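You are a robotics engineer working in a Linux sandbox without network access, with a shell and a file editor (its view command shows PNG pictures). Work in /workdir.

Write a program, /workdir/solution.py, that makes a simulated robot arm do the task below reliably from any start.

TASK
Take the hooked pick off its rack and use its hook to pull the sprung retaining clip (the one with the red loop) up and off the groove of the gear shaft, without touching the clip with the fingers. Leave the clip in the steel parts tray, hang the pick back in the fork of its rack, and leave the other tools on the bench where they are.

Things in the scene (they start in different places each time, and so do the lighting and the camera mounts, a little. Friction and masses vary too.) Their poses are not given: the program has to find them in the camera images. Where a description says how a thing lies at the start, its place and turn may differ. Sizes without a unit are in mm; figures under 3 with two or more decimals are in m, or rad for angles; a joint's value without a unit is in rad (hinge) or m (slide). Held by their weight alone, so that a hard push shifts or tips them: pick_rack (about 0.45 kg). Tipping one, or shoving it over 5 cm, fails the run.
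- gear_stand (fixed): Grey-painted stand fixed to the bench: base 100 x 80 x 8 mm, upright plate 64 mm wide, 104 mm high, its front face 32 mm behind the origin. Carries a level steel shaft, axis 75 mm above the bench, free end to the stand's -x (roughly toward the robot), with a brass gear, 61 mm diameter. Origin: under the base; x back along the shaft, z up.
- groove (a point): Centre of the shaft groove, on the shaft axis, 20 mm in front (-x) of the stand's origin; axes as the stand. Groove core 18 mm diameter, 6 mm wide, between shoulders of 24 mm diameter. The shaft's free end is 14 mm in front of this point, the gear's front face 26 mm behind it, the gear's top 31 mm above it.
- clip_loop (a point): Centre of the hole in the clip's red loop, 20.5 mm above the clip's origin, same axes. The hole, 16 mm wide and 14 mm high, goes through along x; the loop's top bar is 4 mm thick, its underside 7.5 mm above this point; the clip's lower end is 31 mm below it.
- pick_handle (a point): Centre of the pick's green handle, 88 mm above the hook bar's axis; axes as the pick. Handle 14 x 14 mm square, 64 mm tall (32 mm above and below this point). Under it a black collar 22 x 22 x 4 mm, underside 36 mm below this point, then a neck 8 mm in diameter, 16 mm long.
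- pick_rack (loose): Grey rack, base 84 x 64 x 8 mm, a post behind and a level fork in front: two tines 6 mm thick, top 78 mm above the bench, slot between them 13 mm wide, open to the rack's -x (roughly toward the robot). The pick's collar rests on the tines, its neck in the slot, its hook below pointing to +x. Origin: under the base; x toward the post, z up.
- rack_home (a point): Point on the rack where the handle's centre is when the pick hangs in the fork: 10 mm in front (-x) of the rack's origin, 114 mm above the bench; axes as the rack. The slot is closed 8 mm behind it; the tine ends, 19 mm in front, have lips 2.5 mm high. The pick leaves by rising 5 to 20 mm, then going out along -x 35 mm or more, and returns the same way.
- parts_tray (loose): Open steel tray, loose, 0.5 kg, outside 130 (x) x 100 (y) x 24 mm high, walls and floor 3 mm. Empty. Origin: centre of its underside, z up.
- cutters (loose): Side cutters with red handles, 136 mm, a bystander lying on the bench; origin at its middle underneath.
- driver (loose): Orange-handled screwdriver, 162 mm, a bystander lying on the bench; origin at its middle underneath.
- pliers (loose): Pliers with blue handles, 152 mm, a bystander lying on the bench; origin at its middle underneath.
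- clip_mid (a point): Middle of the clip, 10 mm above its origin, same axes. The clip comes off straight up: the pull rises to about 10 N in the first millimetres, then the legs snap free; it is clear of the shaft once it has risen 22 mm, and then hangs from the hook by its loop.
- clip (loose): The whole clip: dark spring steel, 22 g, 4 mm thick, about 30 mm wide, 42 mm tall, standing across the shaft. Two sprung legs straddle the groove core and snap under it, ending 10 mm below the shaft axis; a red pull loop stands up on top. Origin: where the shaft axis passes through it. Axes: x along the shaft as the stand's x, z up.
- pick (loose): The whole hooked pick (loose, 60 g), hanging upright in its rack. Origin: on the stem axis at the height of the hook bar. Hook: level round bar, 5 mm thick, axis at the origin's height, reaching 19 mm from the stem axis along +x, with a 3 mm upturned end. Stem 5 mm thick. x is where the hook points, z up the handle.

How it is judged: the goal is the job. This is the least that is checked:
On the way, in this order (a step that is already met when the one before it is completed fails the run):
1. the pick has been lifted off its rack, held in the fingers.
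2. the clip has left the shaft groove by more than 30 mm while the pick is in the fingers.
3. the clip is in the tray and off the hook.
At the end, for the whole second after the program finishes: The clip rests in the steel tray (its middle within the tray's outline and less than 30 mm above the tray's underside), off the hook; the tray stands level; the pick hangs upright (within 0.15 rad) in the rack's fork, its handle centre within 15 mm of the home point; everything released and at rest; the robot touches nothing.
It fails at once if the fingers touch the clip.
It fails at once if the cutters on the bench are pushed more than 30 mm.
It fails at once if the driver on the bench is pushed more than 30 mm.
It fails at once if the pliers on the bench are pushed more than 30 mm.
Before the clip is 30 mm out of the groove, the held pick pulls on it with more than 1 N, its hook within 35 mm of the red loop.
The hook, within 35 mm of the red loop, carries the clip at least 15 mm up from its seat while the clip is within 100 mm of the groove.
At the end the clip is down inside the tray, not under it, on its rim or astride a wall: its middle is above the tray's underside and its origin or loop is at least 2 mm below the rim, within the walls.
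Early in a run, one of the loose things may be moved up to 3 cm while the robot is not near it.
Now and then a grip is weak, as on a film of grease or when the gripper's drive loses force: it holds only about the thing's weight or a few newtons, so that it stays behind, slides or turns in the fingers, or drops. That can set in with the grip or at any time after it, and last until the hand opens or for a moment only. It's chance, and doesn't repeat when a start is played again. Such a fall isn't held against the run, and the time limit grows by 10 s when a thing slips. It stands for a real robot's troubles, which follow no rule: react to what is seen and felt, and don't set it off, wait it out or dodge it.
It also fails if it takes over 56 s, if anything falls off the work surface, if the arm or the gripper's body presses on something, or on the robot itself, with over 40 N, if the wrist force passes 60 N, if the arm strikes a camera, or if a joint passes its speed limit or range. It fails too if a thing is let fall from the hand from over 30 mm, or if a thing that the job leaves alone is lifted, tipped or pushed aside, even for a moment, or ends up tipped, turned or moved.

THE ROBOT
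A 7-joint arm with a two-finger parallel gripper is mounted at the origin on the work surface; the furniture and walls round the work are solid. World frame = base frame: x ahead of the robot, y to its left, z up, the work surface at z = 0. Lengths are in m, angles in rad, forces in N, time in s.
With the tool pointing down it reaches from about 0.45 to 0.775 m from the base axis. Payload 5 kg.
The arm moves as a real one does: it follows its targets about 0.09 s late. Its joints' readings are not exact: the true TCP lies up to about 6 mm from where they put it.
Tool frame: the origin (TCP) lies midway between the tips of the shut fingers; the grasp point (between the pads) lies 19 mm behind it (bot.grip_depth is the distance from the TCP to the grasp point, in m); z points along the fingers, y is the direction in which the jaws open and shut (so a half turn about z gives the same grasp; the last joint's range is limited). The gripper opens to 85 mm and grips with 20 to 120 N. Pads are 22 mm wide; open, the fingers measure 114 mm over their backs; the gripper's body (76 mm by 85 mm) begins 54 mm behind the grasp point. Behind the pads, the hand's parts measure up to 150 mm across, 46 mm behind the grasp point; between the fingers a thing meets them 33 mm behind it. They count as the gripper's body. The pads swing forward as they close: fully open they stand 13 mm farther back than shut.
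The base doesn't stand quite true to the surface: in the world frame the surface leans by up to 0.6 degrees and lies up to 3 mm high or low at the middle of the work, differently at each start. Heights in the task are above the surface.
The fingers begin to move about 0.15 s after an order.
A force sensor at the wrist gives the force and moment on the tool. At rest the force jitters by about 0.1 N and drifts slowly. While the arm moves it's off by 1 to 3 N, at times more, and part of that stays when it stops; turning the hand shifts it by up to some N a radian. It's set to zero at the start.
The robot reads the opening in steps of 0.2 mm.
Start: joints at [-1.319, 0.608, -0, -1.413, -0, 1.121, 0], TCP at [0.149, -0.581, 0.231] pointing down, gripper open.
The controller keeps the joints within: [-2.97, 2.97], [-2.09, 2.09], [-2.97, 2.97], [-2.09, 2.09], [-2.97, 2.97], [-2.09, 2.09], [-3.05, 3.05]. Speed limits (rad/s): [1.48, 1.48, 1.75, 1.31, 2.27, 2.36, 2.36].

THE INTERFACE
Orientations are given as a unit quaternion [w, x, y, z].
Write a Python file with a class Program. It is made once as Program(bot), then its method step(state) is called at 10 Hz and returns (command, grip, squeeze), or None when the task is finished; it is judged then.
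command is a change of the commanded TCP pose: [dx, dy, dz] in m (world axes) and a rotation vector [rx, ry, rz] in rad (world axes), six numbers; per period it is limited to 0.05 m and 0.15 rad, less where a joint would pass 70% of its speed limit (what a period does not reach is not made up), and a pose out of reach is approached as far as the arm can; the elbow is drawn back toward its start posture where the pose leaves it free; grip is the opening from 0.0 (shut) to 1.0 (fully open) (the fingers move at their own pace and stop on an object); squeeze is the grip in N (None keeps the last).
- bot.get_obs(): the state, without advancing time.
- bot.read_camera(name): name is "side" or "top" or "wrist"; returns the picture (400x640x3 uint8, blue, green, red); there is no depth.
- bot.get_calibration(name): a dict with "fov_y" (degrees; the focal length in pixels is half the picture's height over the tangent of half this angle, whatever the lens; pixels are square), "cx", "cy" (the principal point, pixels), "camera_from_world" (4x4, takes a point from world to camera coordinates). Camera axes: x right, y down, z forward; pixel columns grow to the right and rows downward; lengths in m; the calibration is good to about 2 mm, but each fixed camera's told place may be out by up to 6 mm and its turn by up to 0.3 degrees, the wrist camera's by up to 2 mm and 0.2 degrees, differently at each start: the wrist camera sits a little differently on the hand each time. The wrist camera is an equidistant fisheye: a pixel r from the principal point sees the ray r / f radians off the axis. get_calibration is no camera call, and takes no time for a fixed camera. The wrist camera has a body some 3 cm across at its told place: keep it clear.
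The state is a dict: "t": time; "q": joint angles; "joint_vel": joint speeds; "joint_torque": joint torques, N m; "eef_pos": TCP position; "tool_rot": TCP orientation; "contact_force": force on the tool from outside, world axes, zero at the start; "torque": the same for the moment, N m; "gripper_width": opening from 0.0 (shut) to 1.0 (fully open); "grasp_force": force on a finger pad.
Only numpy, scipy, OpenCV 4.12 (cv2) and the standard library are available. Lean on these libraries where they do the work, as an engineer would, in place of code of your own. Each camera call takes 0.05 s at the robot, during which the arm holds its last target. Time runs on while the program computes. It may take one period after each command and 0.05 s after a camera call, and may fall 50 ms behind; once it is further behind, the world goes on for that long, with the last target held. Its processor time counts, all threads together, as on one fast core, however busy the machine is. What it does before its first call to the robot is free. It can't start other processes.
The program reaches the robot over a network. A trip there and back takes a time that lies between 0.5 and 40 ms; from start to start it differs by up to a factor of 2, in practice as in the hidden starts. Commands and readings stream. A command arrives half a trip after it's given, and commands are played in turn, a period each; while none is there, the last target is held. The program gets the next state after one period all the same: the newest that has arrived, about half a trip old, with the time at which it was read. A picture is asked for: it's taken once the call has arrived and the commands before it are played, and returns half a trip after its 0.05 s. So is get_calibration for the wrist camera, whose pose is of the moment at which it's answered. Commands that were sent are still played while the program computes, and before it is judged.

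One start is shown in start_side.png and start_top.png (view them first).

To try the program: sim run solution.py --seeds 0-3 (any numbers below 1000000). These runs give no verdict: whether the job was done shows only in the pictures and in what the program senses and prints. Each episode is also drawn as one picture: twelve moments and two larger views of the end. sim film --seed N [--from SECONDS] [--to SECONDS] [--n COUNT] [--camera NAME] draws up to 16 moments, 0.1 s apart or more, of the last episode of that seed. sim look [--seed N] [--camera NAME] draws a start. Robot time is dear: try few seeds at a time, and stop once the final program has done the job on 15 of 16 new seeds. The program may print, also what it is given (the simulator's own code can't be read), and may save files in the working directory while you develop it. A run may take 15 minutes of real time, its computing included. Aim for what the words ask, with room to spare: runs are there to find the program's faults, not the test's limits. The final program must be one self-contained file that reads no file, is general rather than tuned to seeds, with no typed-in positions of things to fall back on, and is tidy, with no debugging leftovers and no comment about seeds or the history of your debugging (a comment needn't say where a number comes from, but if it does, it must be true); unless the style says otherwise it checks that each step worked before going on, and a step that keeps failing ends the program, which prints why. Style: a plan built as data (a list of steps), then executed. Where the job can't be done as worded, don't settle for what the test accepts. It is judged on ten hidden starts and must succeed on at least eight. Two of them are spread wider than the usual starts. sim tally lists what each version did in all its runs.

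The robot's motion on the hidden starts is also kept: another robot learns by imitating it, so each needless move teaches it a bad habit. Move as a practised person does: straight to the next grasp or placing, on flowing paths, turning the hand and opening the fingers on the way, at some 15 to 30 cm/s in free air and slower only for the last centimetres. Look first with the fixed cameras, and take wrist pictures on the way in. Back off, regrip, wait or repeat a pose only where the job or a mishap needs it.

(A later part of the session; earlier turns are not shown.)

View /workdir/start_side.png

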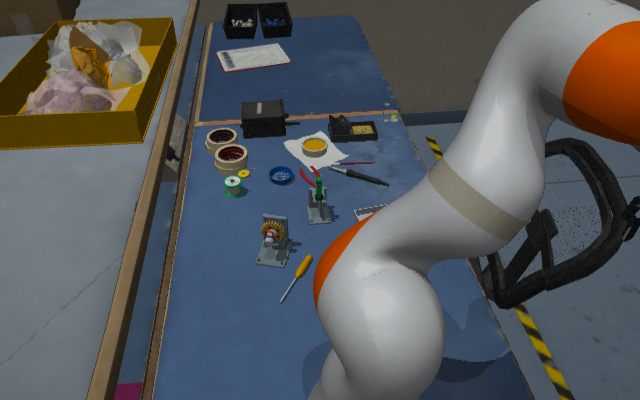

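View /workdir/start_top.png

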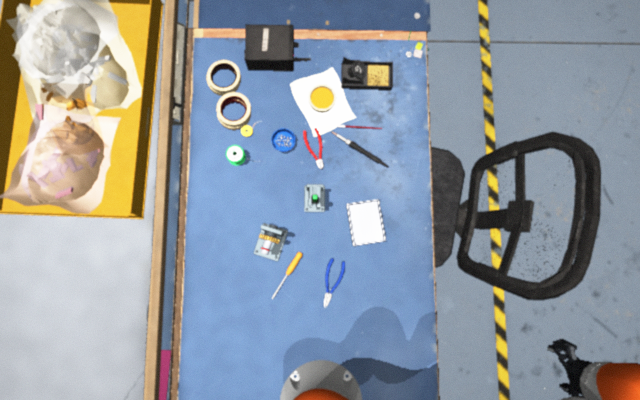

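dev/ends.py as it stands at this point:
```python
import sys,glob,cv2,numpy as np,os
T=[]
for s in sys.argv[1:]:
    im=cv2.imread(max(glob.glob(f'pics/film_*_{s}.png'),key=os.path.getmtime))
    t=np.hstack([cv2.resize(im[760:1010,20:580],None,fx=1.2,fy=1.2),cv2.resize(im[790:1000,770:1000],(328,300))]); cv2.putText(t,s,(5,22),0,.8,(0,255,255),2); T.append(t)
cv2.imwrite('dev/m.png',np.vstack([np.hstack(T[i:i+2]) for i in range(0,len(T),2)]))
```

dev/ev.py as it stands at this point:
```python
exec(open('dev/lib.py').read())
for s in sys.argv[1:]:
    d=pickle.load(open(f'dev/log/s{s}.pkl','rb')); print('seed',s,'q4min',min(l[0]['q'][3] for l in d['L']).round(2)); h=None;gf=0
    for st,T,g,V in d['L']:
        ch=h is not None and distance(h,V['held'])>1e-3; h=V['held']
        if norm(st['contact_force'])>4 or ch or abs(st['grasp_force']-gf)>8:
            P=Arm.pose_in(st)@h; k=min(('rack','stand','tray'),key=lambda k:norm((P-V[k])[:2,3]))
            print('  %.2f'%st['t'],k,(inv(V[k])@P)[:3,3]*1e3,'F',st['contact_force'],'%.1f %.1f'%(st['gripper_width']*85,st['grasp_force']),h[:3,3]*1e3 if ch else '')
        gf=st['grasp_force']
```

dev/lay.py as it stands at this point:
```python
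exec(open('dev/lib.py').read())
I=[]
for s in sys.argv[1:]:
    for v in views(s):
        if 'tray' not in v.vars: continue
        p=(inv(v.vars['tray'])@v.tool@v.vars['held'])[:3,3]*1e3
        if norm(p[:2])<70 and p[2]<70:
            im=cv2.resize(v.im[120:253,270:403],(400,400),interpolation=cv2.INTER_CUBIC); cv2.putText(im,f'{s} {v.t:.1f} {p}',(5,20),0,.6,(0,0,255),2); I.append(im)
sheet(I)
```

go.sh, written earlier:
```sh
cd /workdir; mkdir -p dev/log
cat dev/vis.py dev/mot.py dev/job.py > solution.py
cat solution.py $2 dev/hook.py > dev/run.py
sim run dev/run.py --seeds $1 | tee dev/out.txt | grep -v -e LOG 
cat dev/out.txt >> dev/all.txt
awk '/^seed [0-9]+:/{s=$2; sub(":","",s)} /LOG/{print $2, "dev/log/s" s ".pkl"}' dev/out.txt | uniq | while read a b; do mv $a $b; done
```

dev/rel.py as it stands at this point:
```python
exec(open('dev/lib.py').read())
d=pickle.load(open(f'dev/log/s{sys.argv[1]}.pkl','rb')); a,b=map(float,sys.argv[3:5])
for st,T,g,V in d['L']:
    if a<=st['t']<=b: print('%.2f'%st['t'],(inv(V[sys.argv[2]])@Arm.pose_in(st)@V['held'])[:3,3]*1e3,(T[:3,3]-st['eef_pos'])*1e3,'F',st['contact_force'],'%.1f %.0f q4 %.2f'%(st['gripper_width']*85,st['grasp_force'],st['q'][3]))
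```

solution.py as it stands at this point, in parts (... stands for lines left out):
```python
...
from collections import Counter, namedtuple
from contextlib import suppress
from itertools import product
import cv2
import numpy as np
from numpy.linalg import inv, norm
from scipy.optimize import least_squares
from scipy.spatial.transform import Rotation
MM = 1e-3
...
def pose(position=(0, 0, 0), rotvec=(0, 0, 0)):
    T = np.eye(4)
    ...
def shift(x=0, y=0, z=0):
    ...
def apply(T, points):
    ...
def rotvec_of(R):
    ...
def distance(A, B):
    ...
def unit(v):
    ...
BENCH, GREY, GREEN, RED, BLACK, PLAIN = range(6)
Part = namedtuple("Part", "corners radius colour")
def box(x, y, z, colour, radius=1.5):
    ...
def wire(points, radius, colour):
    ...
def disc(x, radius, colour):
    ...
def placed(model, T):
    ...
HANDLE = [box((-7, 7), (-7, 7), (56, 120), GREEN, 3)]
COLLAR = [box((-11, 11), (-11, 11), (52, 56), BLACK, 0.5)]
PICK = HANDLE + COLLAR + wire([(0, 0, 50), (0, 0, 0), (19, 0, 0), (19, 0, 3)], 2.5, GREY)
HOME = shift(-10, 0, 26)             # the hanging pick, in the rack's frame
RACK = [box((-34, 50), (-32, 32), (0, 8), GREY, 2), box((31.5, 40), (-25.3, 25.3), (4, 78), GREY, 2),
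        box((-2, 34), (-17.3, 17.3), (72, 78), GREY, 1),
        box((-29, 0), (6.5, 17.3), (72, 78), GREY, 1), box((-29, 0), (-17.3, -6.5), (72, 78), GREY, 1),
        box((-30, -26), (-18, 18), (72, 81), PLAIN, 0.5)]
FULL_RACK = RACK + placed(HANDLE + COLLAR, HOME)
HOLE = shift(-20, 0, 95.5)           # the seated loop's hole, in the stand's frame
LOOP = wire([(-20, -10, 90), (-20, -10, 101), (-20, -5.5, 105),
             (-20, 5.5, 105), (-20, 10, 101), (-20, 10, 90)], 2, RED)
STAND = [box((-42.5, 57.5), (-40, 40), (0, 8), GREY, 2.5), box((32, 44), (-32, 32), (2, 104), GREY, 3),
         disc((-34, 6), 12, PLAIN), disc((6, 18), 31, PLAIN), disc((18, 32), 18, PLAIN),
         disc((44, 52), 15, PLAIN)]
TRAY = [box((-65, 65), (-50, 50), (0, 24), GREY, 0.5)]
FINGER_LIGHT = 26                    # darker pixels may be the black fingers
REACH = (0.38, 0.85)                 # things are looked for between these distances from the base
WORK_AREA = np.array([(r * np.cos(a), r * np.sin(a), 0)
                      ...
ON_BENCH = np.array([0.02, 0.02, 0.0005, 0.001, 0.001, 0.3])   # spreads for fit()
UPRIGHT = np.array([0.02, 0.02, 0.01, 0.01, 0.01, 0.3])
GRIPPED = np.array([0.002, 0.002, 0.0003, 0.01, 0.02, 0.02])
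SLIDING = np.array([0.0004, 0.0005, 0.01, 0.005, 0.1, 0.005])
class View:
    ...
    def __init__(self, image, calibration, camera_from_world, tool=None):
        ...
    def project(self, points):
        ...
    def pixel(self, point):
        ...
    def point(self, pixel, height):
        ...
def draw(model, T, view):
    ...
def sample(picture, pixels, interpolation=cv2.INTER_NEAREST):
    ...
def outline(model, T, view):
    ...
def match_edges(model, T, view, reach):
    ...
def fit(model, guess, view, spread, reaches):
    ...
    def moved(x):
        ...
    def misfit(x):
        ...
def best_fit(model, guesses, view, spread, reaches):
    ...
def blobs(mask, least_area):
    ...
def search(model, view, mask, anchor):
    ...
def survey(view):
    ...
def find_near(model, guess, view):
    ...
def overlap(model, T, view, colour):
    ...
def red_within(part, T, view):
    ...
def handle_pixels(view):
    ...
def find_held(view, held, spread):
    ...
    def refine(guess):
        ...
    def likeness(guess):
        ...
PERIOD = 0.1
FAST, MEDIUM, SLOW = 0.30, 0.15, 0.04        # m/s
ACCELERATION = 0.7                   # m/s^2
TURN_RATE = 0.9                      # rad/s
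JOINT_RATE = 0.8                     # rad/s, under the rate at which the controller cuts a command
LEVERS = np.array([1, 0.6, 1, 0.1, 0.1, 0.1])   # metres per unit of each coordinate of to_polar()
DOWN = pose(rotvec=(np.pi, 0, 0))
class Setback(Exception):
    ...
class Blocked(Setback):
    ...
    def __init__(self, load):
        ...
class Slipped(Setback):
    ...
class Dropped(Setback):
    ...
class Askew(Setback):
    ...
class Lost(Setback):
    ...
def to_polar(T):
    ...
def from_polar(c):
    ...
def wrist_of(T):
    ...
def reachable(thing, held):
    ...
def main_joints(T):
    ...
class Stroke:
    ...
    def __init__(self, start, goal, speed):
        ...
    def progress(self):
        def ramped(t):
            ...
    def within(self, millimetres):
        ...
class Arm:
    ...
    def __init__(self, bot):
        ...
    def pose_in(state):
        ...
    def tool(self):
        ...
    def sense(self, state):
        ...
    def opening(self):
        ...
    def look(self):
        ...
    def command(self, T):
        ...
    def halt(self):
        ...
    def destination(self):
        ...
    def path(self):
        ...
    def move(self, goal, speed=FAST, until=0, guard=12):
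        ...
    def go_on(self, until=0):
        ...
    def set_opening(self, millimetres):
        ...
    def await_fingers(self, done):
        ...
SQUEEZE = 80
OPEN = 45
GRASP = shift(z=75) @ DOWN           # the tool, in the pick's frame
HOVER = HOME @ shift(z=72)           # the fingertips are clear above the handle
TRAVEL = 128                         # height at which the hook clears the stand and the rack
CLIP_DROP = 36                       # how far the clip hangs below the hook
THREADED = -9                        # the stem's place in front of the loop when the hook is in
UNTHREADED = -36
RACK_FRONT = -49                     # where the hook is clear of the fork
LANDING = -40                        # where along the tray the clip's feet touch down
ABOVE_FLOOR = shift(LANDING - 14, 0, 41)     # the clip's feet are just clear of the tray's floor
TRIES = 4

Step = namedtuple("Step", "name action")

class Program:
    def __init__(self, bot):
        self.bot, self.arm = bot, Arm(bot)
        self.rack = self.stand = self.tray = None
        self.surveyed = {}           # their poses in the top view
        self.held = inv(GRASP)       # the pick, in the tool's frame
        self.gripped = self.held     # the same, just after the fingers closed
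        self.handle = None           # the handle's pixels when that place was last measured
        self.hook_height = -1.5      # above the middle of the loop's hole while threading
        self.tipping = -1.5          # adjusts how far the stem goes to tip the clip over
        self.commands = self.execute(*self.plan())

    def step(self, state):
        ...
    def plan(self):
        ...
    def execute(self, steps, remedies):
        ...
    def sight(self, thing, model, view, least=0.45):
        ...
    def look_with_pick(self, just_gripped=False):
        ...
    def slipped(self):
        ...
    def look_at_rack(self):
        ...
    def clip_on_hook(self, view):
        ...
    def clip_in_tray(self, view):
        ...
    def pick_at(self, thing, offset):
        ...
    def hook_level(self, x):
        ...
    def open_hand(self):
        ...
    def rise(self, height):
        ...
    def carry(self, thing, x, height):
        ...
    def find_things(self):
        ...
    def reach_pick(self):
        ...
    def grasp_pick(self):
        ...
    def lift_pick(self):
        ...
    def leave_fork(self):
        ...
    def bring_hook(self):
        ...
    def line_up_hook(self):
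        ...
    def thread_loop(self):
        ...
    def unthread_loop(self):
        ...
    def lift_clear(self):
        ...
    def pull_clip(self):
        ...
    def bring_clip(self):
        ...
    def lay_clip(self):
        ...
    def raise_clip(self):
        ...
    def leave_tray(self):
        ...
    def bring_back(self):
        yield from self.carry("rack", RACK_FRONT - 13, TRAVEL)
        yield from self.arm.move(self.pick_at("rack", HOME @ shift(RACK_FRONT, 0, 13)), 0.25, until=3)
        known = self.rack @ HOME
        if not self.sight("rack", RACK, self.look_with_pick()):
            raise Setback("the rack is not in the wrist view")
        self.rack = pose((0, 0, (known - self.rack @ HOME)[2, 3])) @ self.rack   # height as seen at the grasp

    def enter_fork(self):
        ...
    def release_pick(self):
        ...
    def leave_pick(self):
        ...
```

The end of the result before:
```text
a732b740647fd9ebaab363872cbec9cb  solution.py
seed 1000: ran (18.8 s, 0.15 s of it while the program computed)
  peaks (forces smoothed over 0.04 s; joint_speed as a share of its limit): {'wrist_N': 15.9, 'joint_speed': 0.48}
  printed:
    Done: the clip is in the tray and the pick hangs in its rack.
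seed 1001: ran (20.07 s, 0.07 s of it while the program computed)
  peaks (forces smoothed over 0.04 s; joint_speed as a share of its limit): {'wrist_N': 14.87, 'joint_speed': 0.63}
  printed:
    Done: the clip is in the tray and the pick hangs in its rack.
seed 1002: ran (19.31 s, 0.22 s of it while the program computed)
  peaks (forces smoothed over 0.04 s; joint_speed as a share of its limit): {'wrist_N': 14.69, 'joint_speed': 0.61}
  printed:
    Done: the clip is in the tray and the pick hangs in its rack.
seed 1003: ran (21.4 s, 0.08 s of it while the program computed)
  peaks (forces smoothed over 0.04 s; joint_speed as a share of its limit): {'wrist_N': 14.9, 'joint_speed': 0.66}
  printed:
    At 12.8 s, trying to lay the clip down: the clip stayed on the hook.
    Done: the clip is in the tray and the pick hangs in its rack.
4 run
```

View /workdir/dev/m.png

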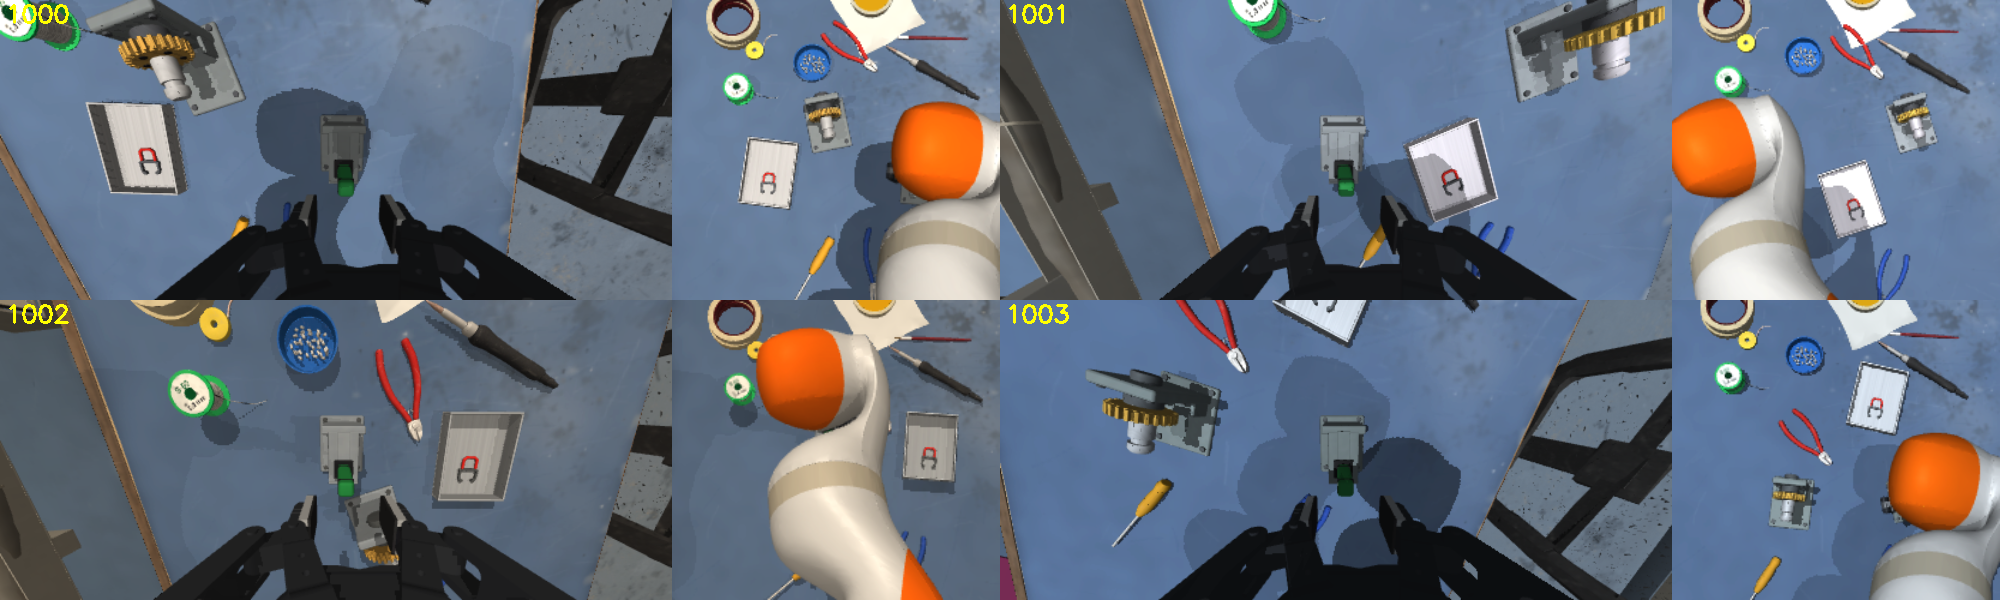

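```bash
cd /workdir; f=$(sim film --seed 1003 --from 11.3 --to 12.8 --n 16 --camera wrist | awk '{print $2}'); python3 -c "
import cv2,numpy as np
im=cv2.imread('$f');H,W=im.shape[:2];h,w=H//4,W//4
T=[cv2.resize(im[i*h+int(.36*h):i*h+int(.56*h),j*w+int(.44*w):j*w+int(.59*w)],(300,300),interpolation=cv2.INTER_CUBIC) for i in range(4) for j in range(4)]
cv2.imwrite('dev/m.png',np.vstack([np.hstack(T[i:i+4]) for i in (0,4,8,12)]))"
```

View /workdir/dev/m.png

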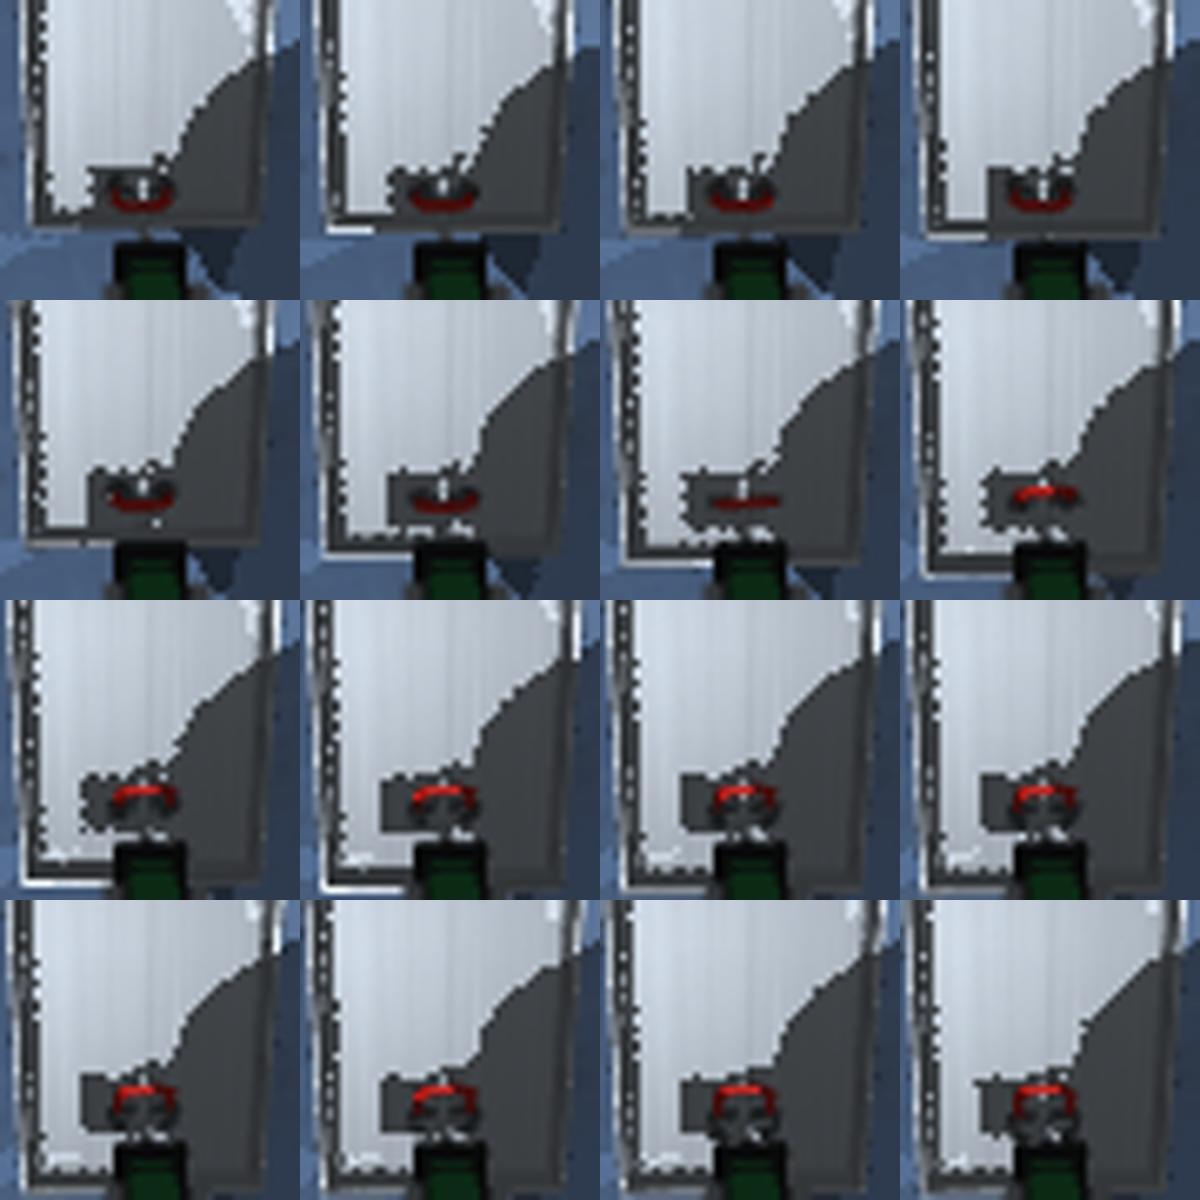

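```bash
cd /workdir; sed -i 's/self.tipping = -1.5/self.tipping = -3.0/; s/^RACK_FRONT = -49/RACK_FRONT = -44/; s/RACK_FRONT - 13/RACK_FRONT - 10/' dev/job.py; cat dev/vis.py dev/mot.py dev/job.py > solution.py; md5sum solution.py
sim run solution.py --seeds 2000-2003 | tee dev/val.txt | grep -v 'drawn\|printed'; grep -q Stopped dev/val.txt || sim run solution.py --seeds 2004-2007 | tee -a dev/val.txt | grep -v 'drawn\|printed'; python3 dev/ends.py $(seq 2000 2007)
```

View /workdir/dev/m.png

```text
1b42aa4ba615f3d646a5d24ea4b5d38d  solution.py
seed 2000: ran (25.77 s, 0.43 s of it while the program computed)
  peaks (forces smoothed over 0.04 s; joint_speed as a share of its limit): {'wrist_N': 15.59, 'joint_speed': 0.41}
    At 18.8 s, trying to leave the pick hanging: the pick is not properly in the fork.
    Done: the clip is in the tray and the pick hangs in its rack.
seed 2001: ran (19.24 s, 0.17 s of it while the program computed)
  peaks (forces smoothed over 0.04 s; joint_speed as a share of its limit): {'wrist_N': 16.2, 'joint_speed': 0.45}
    Done: the clip is in the tray and the pick hangs in its rack.
seed 2002: ran (18.72 s, 0.12 s of it while the program computed)
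  peaks (forces smoothed over 0.04 s; joint_speed as a share of its limit): {'wrist_N': 14.37, 'joint_speed': 0.62}
    Done: the clip is in the tray and the pick hangs in its rack.
seed 2003: ran (19.25 s, 0.13 s of it while the program computed)
  peaks (forces smoothed over 0.04 s; joint_speed as a share of its limit): {'wrist_N': 14.4, 'joint_speed': 0.57}
    Done: the clip is in the tray and the pick hangs in its rack.
4 run
seed 2004: ran (18.48 s, 0.09 s of it while the program computed)
  peaks (forces smoothed over 0.04 s; joint_speed as a share of its limit): {'wrist_N': 15.28, 'joint_speed': 0.43}
    Done: the clip is in the tray and the pick hangs in its rack.
seed 2005: ran (26.58 s, 0.08 s of it while the program computed)
  peaks (forces smoothed over 0.04 s; joint_speed as a share of its limit): {'wrist_N': 14.39, 'joint_speed': 0.39}
    At 13.6 s, trying to lay the clip down: the clip stayed on the hook.
    At 16.0 s, trying to lay the clip down: the clip stayed on the hook.
    At 18.3 s, trying to lay the clip down: the clip stayed on the hook.
    Done: the clip is in the tray and the pick hangs in its rack.
seed 2006: ran (20.53 s, 0.16 s of it while the program computed)
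  peaks (forces smoothed over 0.04 s; joint_speed as a share of its limit): {'wrist_N': 15.51, 'joint_speed': 0.35}
    Done: the clip is in the tray and the pick hangs in its rack.
seed 2007: ran (18.25 s, 0.09 s of it while the program computed)
  peaks (forces smoothed over 0.04 s; joint_speed as a share of its limit): {'wrist_N': 14.57, 'joint_speed': 0.46}
    Done: the clip is in the tray and the pick hangs in its rack.
4 run
```

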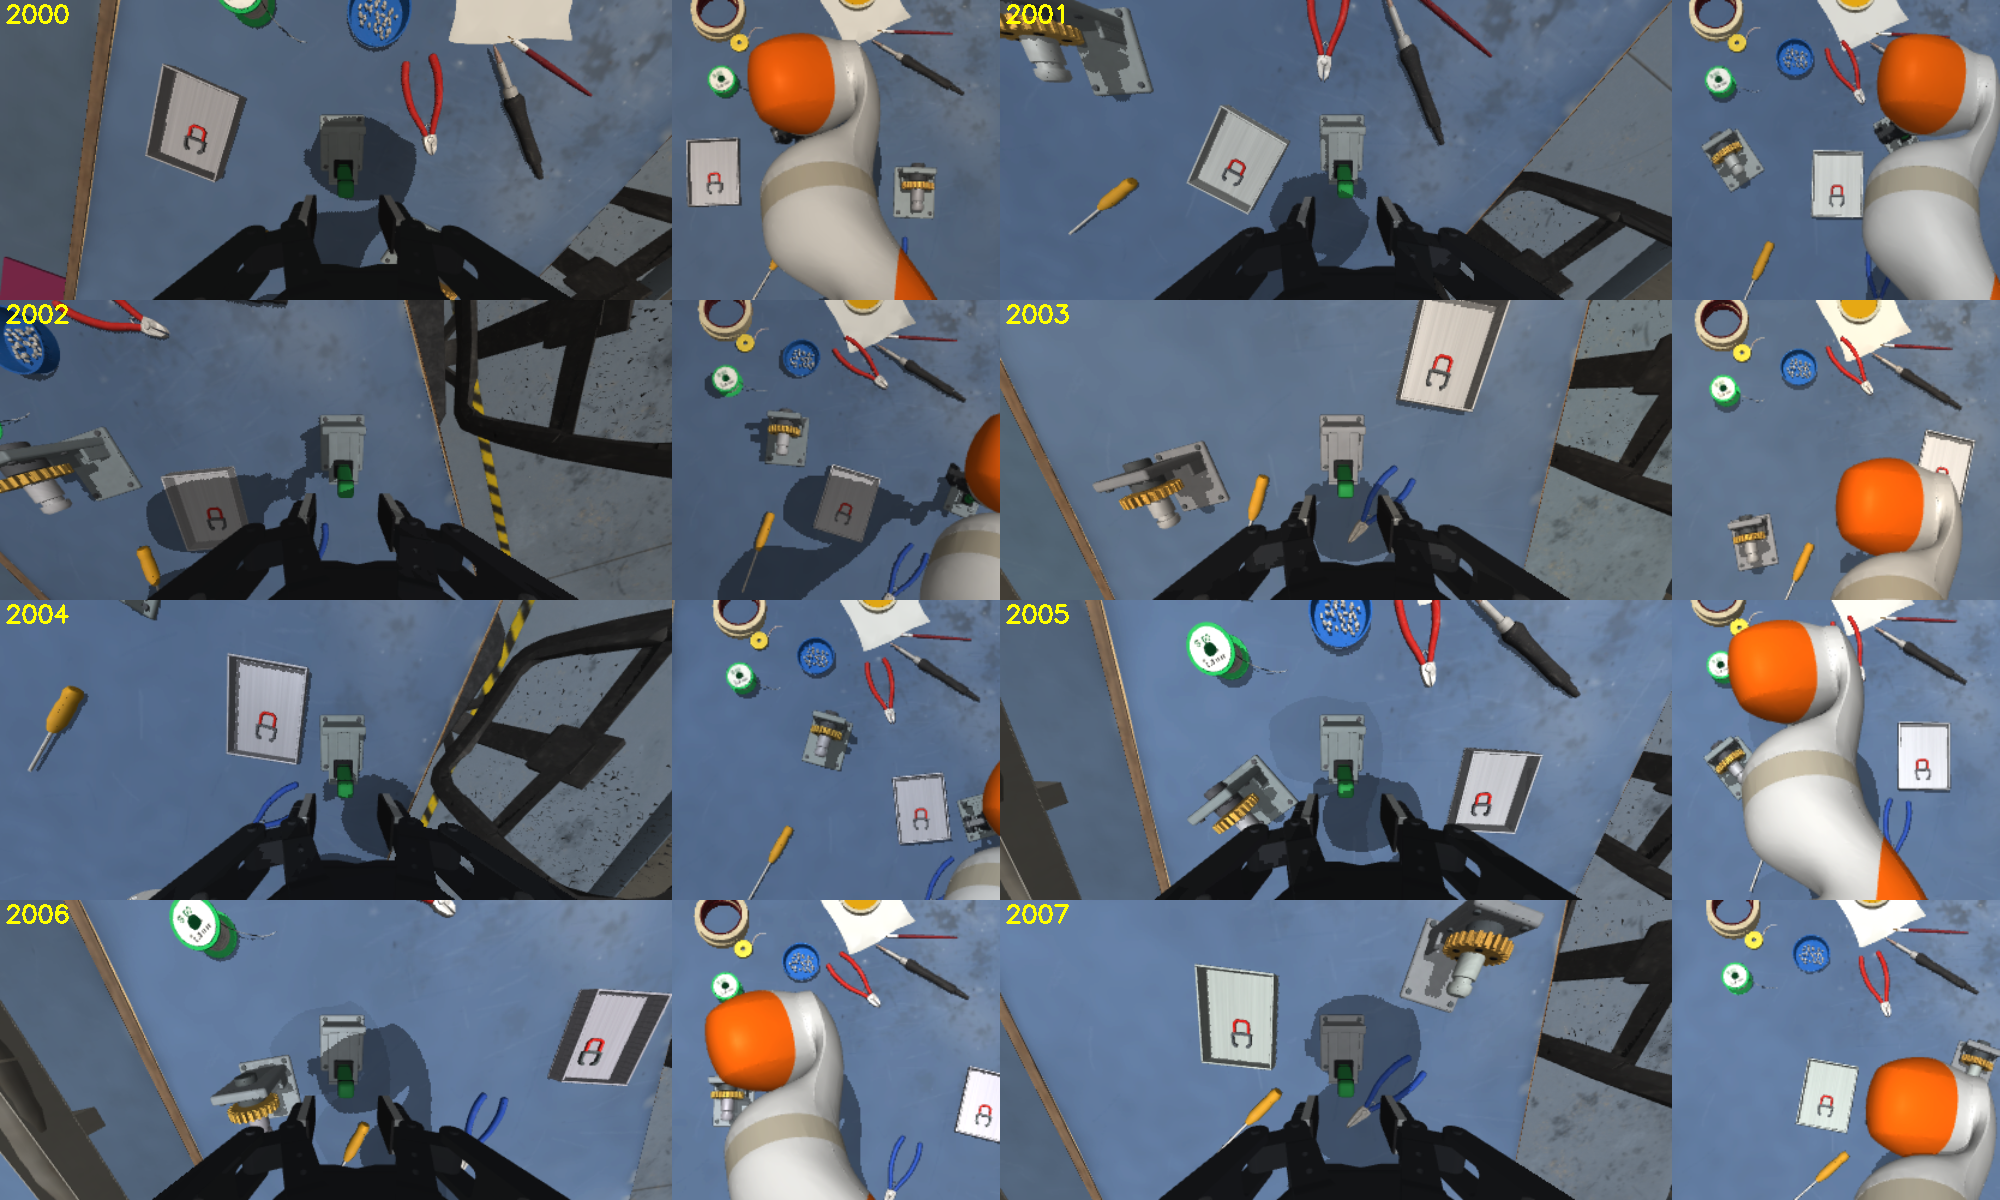

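```bash
cd /workdir; f=$(sim film --seed 2000 --from 16.5 --to 19 --n 8 --camera wrist | awk '{print $2}'); cp $f dev/f2000.png
cat > dev/fa.py <<'E'

class Program(Program):
    def clip_on_hook(s,v):
        a=super().clip_on_hook(v); print('   along',a); return a
E
bash dev/go.sh 2000,2005 dev/fa.py; python3 dev/ev.py 2005; python3 dev/lay.py 2005 2000
```

View /workdir/dev/m.png

View /workdir/dev/f2000.png

```text
seed 2000: ran (37.05 s, 0.76 s of it while the program computed)
  peaks (forces smoothed over 0.04 s; joint_speed as a share of its limit): {'wrist_N': 15.56, 'joint_speed': 0.41}
  printed:
       see 8 [604.9  79.4 104.5] [-0.7  0.8 24.9] 0.77
       see 8 [604.8  78.4 104.7] [-0.8  0.9 24.9] 0.69
       see 8 [604.5  78.5 105.3] [-0.6  0.6 24.7] 0.82
       held [ 1.3 -0.2  0. ] [-0.2 -0.6  0.3]
       see 11 [ 489.4 -105.4  106.5] [-0.3  0.7 -3.8] 0.96
       see 11 [ 490.9 -104.1  107.6] [-0.4  0.6 -3.7] 0.98
       along 8.93216988068829
       see 1 [547.1 285.8   3.9] [-0.5 -0.   0.9] 1.0
       see 1 [544.9 283.8   3.3] [-0.5 -0.1  1. ] 0.9
       see 1 [545.4 284.3   4.2] [-0.3 -0.1  1. ] 0.98
       along 8.735397861461824
       along None
       along None
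       see 6 [605.5  79.1 104.7] [-0.8  1.3 24.8] 0.98
       see 6 [605.   79.2 104.7] [-0.9  1.1 24.7] 0.72
       see 8 [604.9  79.  105.2] [-0.7  0.9 25. ] 0.76
    At 18.9 s, trying to leave the pick hanging: the pick is not properly in the fork.
       see 8 [604.6  78.8 105.2] [-0.6  0.7 24.7] 0.79
       held [1.5 0.  0. ] [-0.2 -0.8  0.4]
       see 6 [605.8  79.2 105.6] [-0.8  1.4 24.8] 0.97
       see 6 [605.4  79.3 105.2] [-0.9  1.2 24.9] 0.73
       see 8 [604.9  79.  105.1] [-0.8  1.1 24.9] 0.74
    At 24.4 s, trying to leave the pick hanging: the pick is not properly in the fork.
       see 8 [604.7  78.8 105.1] [-0.6  0.8 24.8] 0.79
       held [1.9 0.1 0. ] [-0.2 -1.   0.5]
       see 6 [606.1  79.3 104.8] [-0.8  1.6 24.8] 0.97
       see 6 [605.9  79.6 104.6] [-0.9  1.4 24.6] 0.73
       see 8 [604.9  79.  105.1] [-0.7  1.1 24.9] 0.74
    At 30.0 s, trying to leave the pick hanging: the pick is not properly in the fork.
       see 8 [604.9  78.8 105.1] [-0.6  0.9 24.8] 0.78
       held [1.7 0.1 0. ] [-0.2 -0.8  0.4]
       see 6 [606.   79.2 105.6] [-0.8  1.5 24.8] 0.97
       see 6 [605.6  79.5 105.3] [-0.9  1.3 24.8] 0.7
       see 8 [605.1  79.  104.6] [-0.8  1.2 24.9] 0.75
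    Stopped: could not leave the pick hanging: the pick is not properly in the fork.
seed 2005: ran (22.02 s, 0.17 s of it while the program computed)
  peaks (forces smoothed over 0.04 s; joint_speed as a share of its limit): {'wrist_N': 14.36, 'joint_speed': 0.39}
  printed:
       see 8 [605.4 109.4 101.8] [0.2 0.2 2.2] 0.91
       see 8 [606.  106.4 103.8] [0.2 0.3 1.9] 0.9
       see 8 [606.1 105.8 103.8] [0.3 0.2 1.8] 0.85
       held [ 1. -1. -0.] [-0.4 -0.4  0.2]
       see 11 [526.6 221.9 103.9] [-0.1  0.2 39.3] 0.96
       see 11 [528.1 220.7 104.6] [ 0.   0.1 38.9] 0.96
       along 9.34808277414667
       see 1 [ 547.2 -133.4   -3.4] [ 0.  -0.1 -1.9] 0.66
       see 1 [ 547.1 -125.7   -0. ] [ 0.  -0.1 -1.6] 1.0
       see 1 [ 547.6 -125.8    1.4] [ 0.2 -0.2 -1.7] 0.99
       along 9.420682099269161
       along 11.924190800836065
    At 13.7 s, trying to lay the clip down: the clip stayed on the hook.
       see 1 [ 547.5 -125.9    1.4] [ 0.4 -0.3 -1.6] 0.99
       along 12.419379380899764
       along 8.875964536190883
    At 16.1 s, trying to lay the clip down: the clip stayed on the hook.
       see 1 [ 547.6 -125.9    1.4] [ 0.4 -0.3 -1.6] 0.99
       along 11.195164887180974
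       along 8.70576955937563
    At 18.4 s, trying to lay the clip down: the clip stayed on the hook.
       see 1 [ 547.4 -125.9    1.5] [ 0.4 -0.3 -1.6] 0.99
       along 11.853154798822207
       along 11.275821444449052
    Stopped: could not lay the clip down: the clip stayed on the hook.
seed 2000 drawn, picture: /workdir/pics/film_33_2000.png
seed 2005 drawn, picture: /workdir/pics/film_33_2005.png
2 run
seed 2005 q4min -1.74
  3.47 rack [ -3.6 -46.2  99.7] F [ 0.  -4.2  0.2] 45.1 0.0 
  4.89 rack [-9. -1. 26.] F [-0.5 -0.4  4. ] 12.9 77.8 [ 1.   1.6 75.1]
  8.85 stand [-29.4   0.1 101.5] F [  0.3  -0.1 -14.3] 12.9 77.9 
  8.95 stand [-29.5   0.1 103.9] F [  0.7   0.  -15. ] 12.9 77.9 
  9.05 stand [-29.4   0.1 106.5] F [ 0.4 -0.1 -9. ] 12.9 78.3
```

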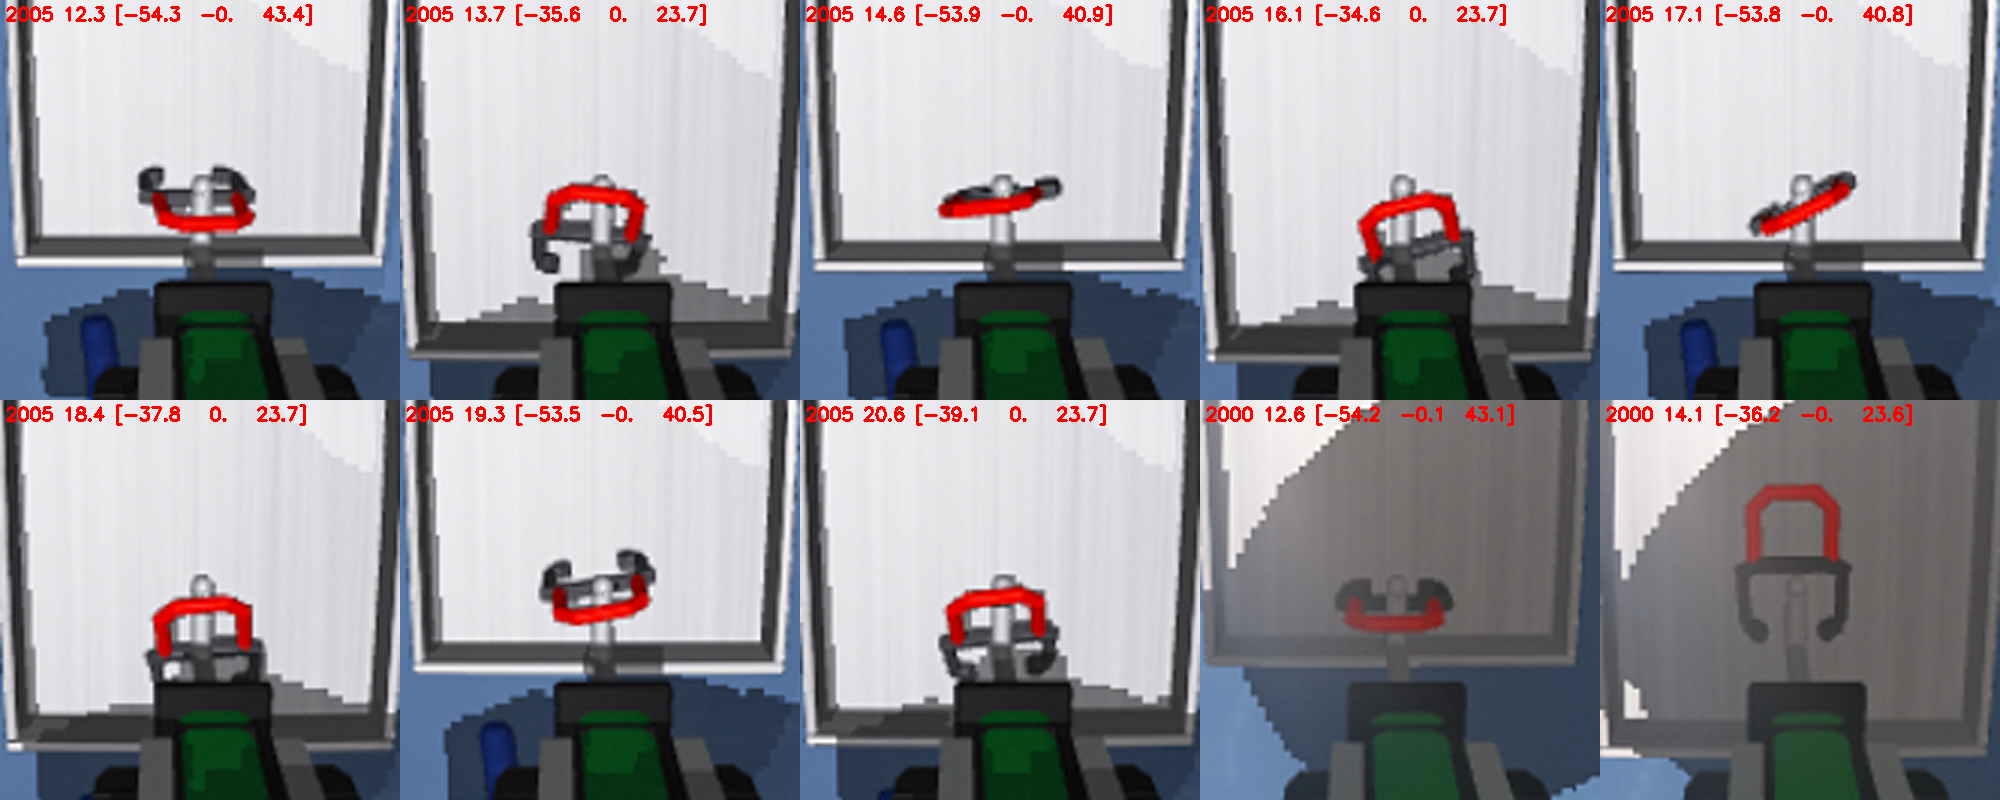

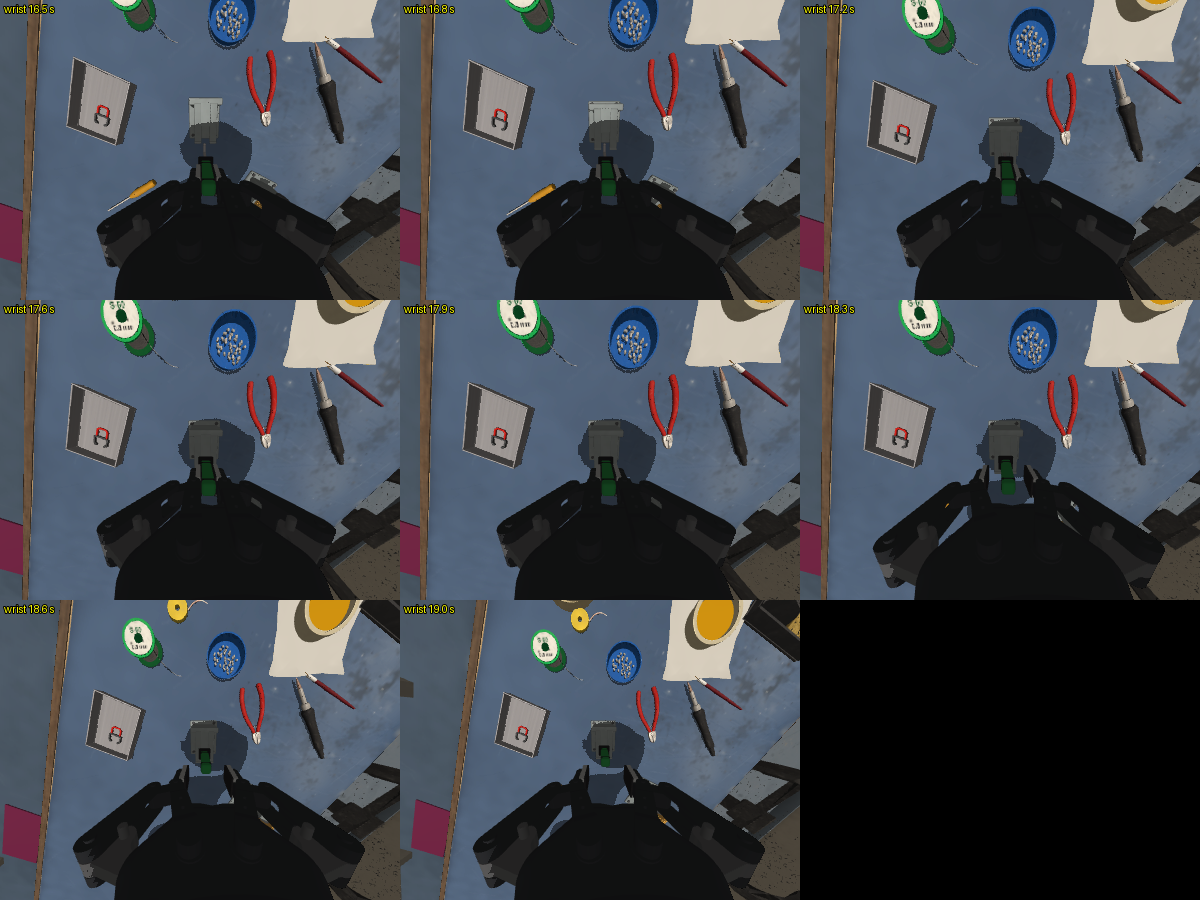

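```bash
cd /workdir; cat > dev/phys.py <<'E'
import numpy as np,sys
from multiprocessing import Pool
N=400
def run(arg):
    name,land,path=arg; r=np.random.default_rng(0); U=lambda a,b:r.uniform(a,b,N)
    mu=U(.1,1.); muh=mu*U(.7,1.4); dz=U(-2,2); dx=U(-1.5,1.5); al=U(7,13.5); sw=r.normal(0,.1,N); ph=U(0,6.3)
    W=[(land-al-4+0j+41j,0)]+[(np.array(x(al) if callable(x) else x)+1j*z+0*al,v) for x,z,v in path]
    P=np.array([w[0] for w in W])+dx+1j*dz; D=np.array([abs(P[i+1]-P[i])/W[i+1][1]+.2 for i in range(len(P)-1)]); T0=np.cumsum(D,0)-D
    th=sw*np.cos(ph); om=sw*20*np.sin(ph); u=1j*np.exp(1j*th); c=P[0]+al+4.5j-20*u; v=-20*u*1j*om; dt=1e-4; jam=np.zeros(N); h=P[0]
    dot=lambda a,b:(a*np.conj(b)).real
    for t in np.arange(0,D.sum(0).max()+.1,dt):
        if round(t/dt)%20==0:
            s=np.clip((t+20*dt-T0)/D,0,1); hv=(P[0]+(s*s*(3-2*s)*np.diff(P,axis=0)).sum(0)-h)/(20*dt)
        h=h+hv*dt; u=1j*np.exp(1j*th); F=np.full(N,-9810j); M=np.zeros(N); C=[]
        f=c-17*u
        for p in (f,c+20*u): C.append((p-2j,1j,5-p.imag,0,mu))
        C.append((f-2,1+0j,np.where(f.imag<24,2-f.real,-1),0,mu))
        q=f+np.clip(dot(24j-f,u),0,37)*u; d=q-24j; C.append((24j,d/abs(d),2-abs(d),0,mu))
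        for p in (c+u,c+20*u):
            for a,e,L in ((0,1j,50),(0,1,19),(19,1j,3)):
                d=p-(h+a+np.clip(dot(p-h-a,e),0,L)*e); n=d/abs(d); C.append((p-2*n,n,4.5-abs(d),hv,muh))
        for p,n,pen,ov,m in C:
            if pen.max()<=0: continue
            rr=p-c; w=v+1j*om*rr-ov; fn=np.where(pen>0,np.maximum(6e5*pen-700*dot(w,n),0),0); ft=np.clip(-2000*dot(w,1j*n),-m*fn,m*fn)
            g=n*(fn+1j*ft); F+=g; M+=(np.conj(rr)*g).imag; jam=np.maximum(jam,np.where(abs(w)<60,pen,0))
        v=v+F*dt; om=om+M/169*dt; c=c+v*dt; th=th+om*dt
    ok=(c.imag<7); j=jam>.35; out=name
    for a,b in ((.1,.2),(.2,.35),(.35,.6),(.6,1)):
        k=(mu>=a)&(mu<b); out+='  mu<%.2f off %3d%% jam %2d%%'%(b,100*ok[k].mean(),100*j[k].mean())
    return out
S=eval(sys.argv[1])
with Pool(4) as p: print('\n'.join(p.map(run,[('%-52s'%str(s),*s) for s in S])))
E
time python3 dev/phys.py "[(21,[(28,28.5,40),(26,23.5,20)]),(5,[(11,28.5,40),(6,22,20)]),(4,[(9,28.5,40),(6,22,20)]),(3,[(7,29,40),(6,21,20)]),(3,[(9,30,40),(5.5,21,20)]),(6,[(12,30,40),(6,27,30),(6,21,20)]),(8,[(14,30,40),(5.5,27,30),(5.5,21,20)]),(8,[(14,29,40),(5.5,22,20)])]"
```

```bash
cd /workdir; python3 - <<'E'
exec(open('dev/lib.py').read())
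for s in (2,3,5,14,16,20,25,29,2000):
    V=views(s); v=V[-1]; T,sh=find_near(FULL_RACK,v.vars['rack'],v); L=draw(FULL_RACK,T,v); g=v.channel[GREEN]
    k=lambda c:cv2.erode(np.uint8(L==c),np.ones((3,3)))>0
    r=g/(v.light+1)
    print(s,'handle',np.percentile(g[k(GREEN)],[10,25,50]),np.percentile(r[k(GREEN)],[10,25,50])*100,'grey',np.percentile(g[k(GREY)],[50,99]),np.percentile(r[k(GREY)],[50,99])*100,'red',[int(np.sort(-x.channel[GREEN][100:220,290:360].ravel())[-60]) for x in V[6:11]])
E
```

```text
(21, [(28, 28.5, 40), (26, 23.5, 20)])                mu<0.20 off  45% jam  0%  mu<0.35 off  69% jam  1%  mu<0.60 off  86% jam  0%  mu<1.00 off  89% jam  0%
(5, [(11, 28.5, 40), (6, 22, 20)])                    mu<0.20 off  79% jam 72%  mu<0.35 off  72% jam 69%  mu<0.60 off  70% jam 65%  mu<1.00 off  75% jam 69%
(4, [(9, 28.5, 40), (6, 22, 20)])                     mu<0.20 off  65% jam 88%  mu<0.35 off  58% jam 83%  mu<0.60 off  55% jam 80%  mu<1.00 off  60% jam 86%
(3, [(7, 29, 40), (6, 21, 20)])                       mu<0.20 off  68% jam 90%  mu<0.35 off  50% jam 89%  mu<0.60 off  50% jam 90%  mu<1.00 off  42% jam 95%
(3, [(9, 30, 40), (5.5, 21, 20)])                     mu<0.20 off  79% jam 90%  mu<0.35 off  47% jam 89%  mu<0.60 off  48% jam 90%  mu<1.00 off  42% jam 94%
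(6, [(12, 30, 40), (6, 27, 30), (6, 21, 20)])         mu<0.20 off  95% jam 59%  mu<0.35 off  89% jam 47%  mu<0.60 off  87% jam 43%  mu<1.00 off  87% jam 45%
(8, [(14, 30, 40), (5.5, 27, 30), (5.5, 21, 20)])     mu<0.20 off  93% jam 20%  mu<0.35 off  98% jam 14%  mu<0.60 off  88% jam 20%  mu<1.00 off  96% jam 18%
(8, [(14, 29, 40), (5.5, 22, 20)])                    mu<0.20 off  93% jam 20%  mu<0.35 off 100% jam 12%  mu<0.60 off  89% jam 19%  mu<1.00 off  97% jam 17%

real	0m15.494s
user	0m55.674s
sys	0m0.080s
```

```text
2 handle [31.9 47.6 58.4] [78.9 84.4 86.3] grey [ 8.3 10.4] [4.8 7.1] red [121, 122, 122, 120, 121]
3 handle [52.9 73.  75. ] [87.9 88.6 89.1] grey [2.5 4.5] [3.6 7.3] red [2, 2, 61, 62, 62]
5 handle [35.7 50.3 52.8] [79.  82.6 85.3] grey [-1.4  1. ] [-1.4  1.4] red [89, 77, 79, 79, 81]
14 handle [31.4 53.3 55.4] [65.4 73.6 76.2] grey [2.9 7.1] [3.9 6.7] red [71, 90, 68, 70, 72]
16 handle [20.5 30.  32.1] [47.8 57.7 60.9] grey [0.3 2.7] [0.2 3. ] red [98, 100, 103, 45, 40]
20 handle [28.8 50.3 52.9] [63.8 73.1 75.7] grey [0.  2.9] [0. 4.] red [109, 105, 114, 110, 108]
25 handle [ 64.  105.2 111.1] [87.1 87.7 88.7] grey [0.1 3.1] [0.1 2.3] red [127, 124, 128, 127, 126]
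29 handle [43.2 57.8 60.2] [87.6 89.  89.8] grey [1.4 3.6] [1.9 4.9] red [91, 85, 87, 79, 83]
2000 handle [20.8 27.7 31.7] [41.2 47.1 52.8] grey [2.4 6.4] [3.3 6.2] red [63, 58, 57, 55, 54]
```

```bash
cd /workdir; sed -i 's/land-al-4+0j/land-al+0j/; s/np.array(x(al) if callable(x) else x)/(land-al+x.imag if isinstance(x,complex) else x)/' dev/phys.py
python3 dev/phys.py "[(17,[(28,28.5,40),(26,23.5,20)]),(17,[(28,28.5,40),(5.5,22,30)]),(17,[(26,28.5,40),(5.5,24,30)]),(12,[(22,28.5,40),(5.5,22,30)]),(12,[(21,29,40),(5.5,21,30)]),(9,[(19,28.5,40),(5.5,22,30)]),(9,[(17,28.5,40),(5.5,22,30)]),(9,[(2j,34,40),(14,29,40),(5.5,22,30)]),(9,[(2j,34,40),(15,29,40),(6,20,30)]),(12,[(2j,34,40),(18,29,40),(6,21,30)]),(12,[(2j,33,40),(17,28.5,40),(6,23,30)]),(12,[(2j,33,40),(15,29,40),(6,22,30)]),(12,[(2j,33,40),(17,29,40),(5.5,26.5,40),(5.5,21,30)]),(12,[(22,28.5,40),(5.5,26,40),(5.5,20,30)]),(17,[(2j,33,40),(21,29,40),(19,23,20)]),(9,[(18,28.5,40),(5,25,40),(5,20,30)])]"
```

```text
(17, [(28, 28.5, 40), (26, 23.5, 20)])                mu<0.20 off  45% jam  0%  mu<0.35 off  69% jam  1%  mu<0.60 off  86% jam  0%  mu<1.00 off  89% jam  0%
(17, [(28, 28.5, 40), (5.5, 22, 30)])                 mu<0.20 off  97% jam  0%  mu<0.35 off  98% jam  1%  mu<0.60 off  99% jam  0%  mu<1.00 off  99% jam  0%
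(17, [(26, 28.5, 40), (5.5, 24, 30)])                 mu<0.20 off  97% jam  2%  mu<0.35 off 100% jam  0%  mu<0.60 off  99% jam  0%  mu<1.00 off  99% jam  0%
(12, [(22, 28.5, 40), (5.5, 22, 30)])                 mu<0.20 off  95% jam  2%  mu<0.35 off 100% jam  0%  mu<0.60 off  99% jam  0%  mu<1.00 off 100% jam  0%
(12, [(21, 29, 40), (5.5, 21, 30)])                   mu<0.20 off  97% jam  4%  mu<0.35 off  98% jam  1%  mu<0.60 off  99% jam  0%  mu<1.00 off  98% jam  1%
(9, [(19, 28.5, 40), (5.5, 22, 30)])                  mu<0.20 off  95% jam  4%  mu<0.35 off 100% jam  0%  mu<0.60 off  99% jam  2%  mu<1.00 off 100% jam  0%
(9, [(17, 28.5, 40), (5.5, 22, 30)])                  mu<0.20 off  97% jam  6%  mu<0.35 off  98% jam  1%  mu<0.60 off  98% jam  3%  mu<1.00 off  98% jam  1%
(9, [(2j, 34, 40), (14, 29, 40), (5.5, 22, 30)])      mu<0.20 off  97% jam  2%  mu<0.35 off  98% jam  1%  mu<0.60 off 100% jam  1%  mu<1.00 off 100% jam  0%
(9, [(2j, 34, 40), (15, 29, 40), (6, 20, 30)])        mu<0.20 off  97% jam  2%  mu<0.35 off 100% jam  0%  mu<0.60 off 100% jam  1%  mu<1.00 off 100% jam  0%
(12, [(2j, 34, 40), (18, 29, 40), (6, 21, 30)])       mu<0.20 off  97% jam  0%  mu<0.35 off 100% jam  0%  mu<0.60 off 100% jam  0%  mu<1.00 off 100% jam  0%
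(12, [(2j, 33, 40), (17, 28.5, 40), (6, 23, 30)])     mu<0.20 off  97% jam  0%  mu<0.35 off  98% jam  1%  mu<0.60 off  99% jam  0%  mu<1.00 off 100% jam  0%
(12, [(2j, 33, 40), (15, 29, 40), (6, 22, 30)])       mu<0.20 off  97% jam  0%  mu<0.35 off  96% jam  3%  mu<0.60 off  98% jam  3%  mu<1.00 off  99% jam  1%
(12, [(2j, 33, 40), (17, 29, 40), (5.5, 26.5, 40), (5.5, 21, 30)])  mu<0.20 off  97% jam  0%  mu<0.35 off  98% jam  1%  mu<0.60 off  99% jam  0%  mu<1.00 off 100% jam  0%
(12, [(22, 28.5, 40), (5.5, 26, 40), (5.5, 20, 30)])  mu<0.20 off  95% jam  0%  mu<0.35 off 100% jam  0%  mu<0.60 off  99% jam  0%  mu<1.00 off 100% jam  0%
(17, [(2j, 33, 40), (21, 29, 40), (19, 23, 20)])      mu<0.20 off  65% jam  0%  mu<0.35 off  87% jam  3%  mu<0.60 off  94% jam  1%  mu<1.00 off  97% jam  0%
(9, [(18, 28.5, 40), (5, 25, 40), (5, 20, 30)])       mu<0.20 off  97% jam  6%  mu<0.35 off 100% jam  0%  mu<0.60 off  99% jam  2%  mu<1.00 off  99% jam  1%
```

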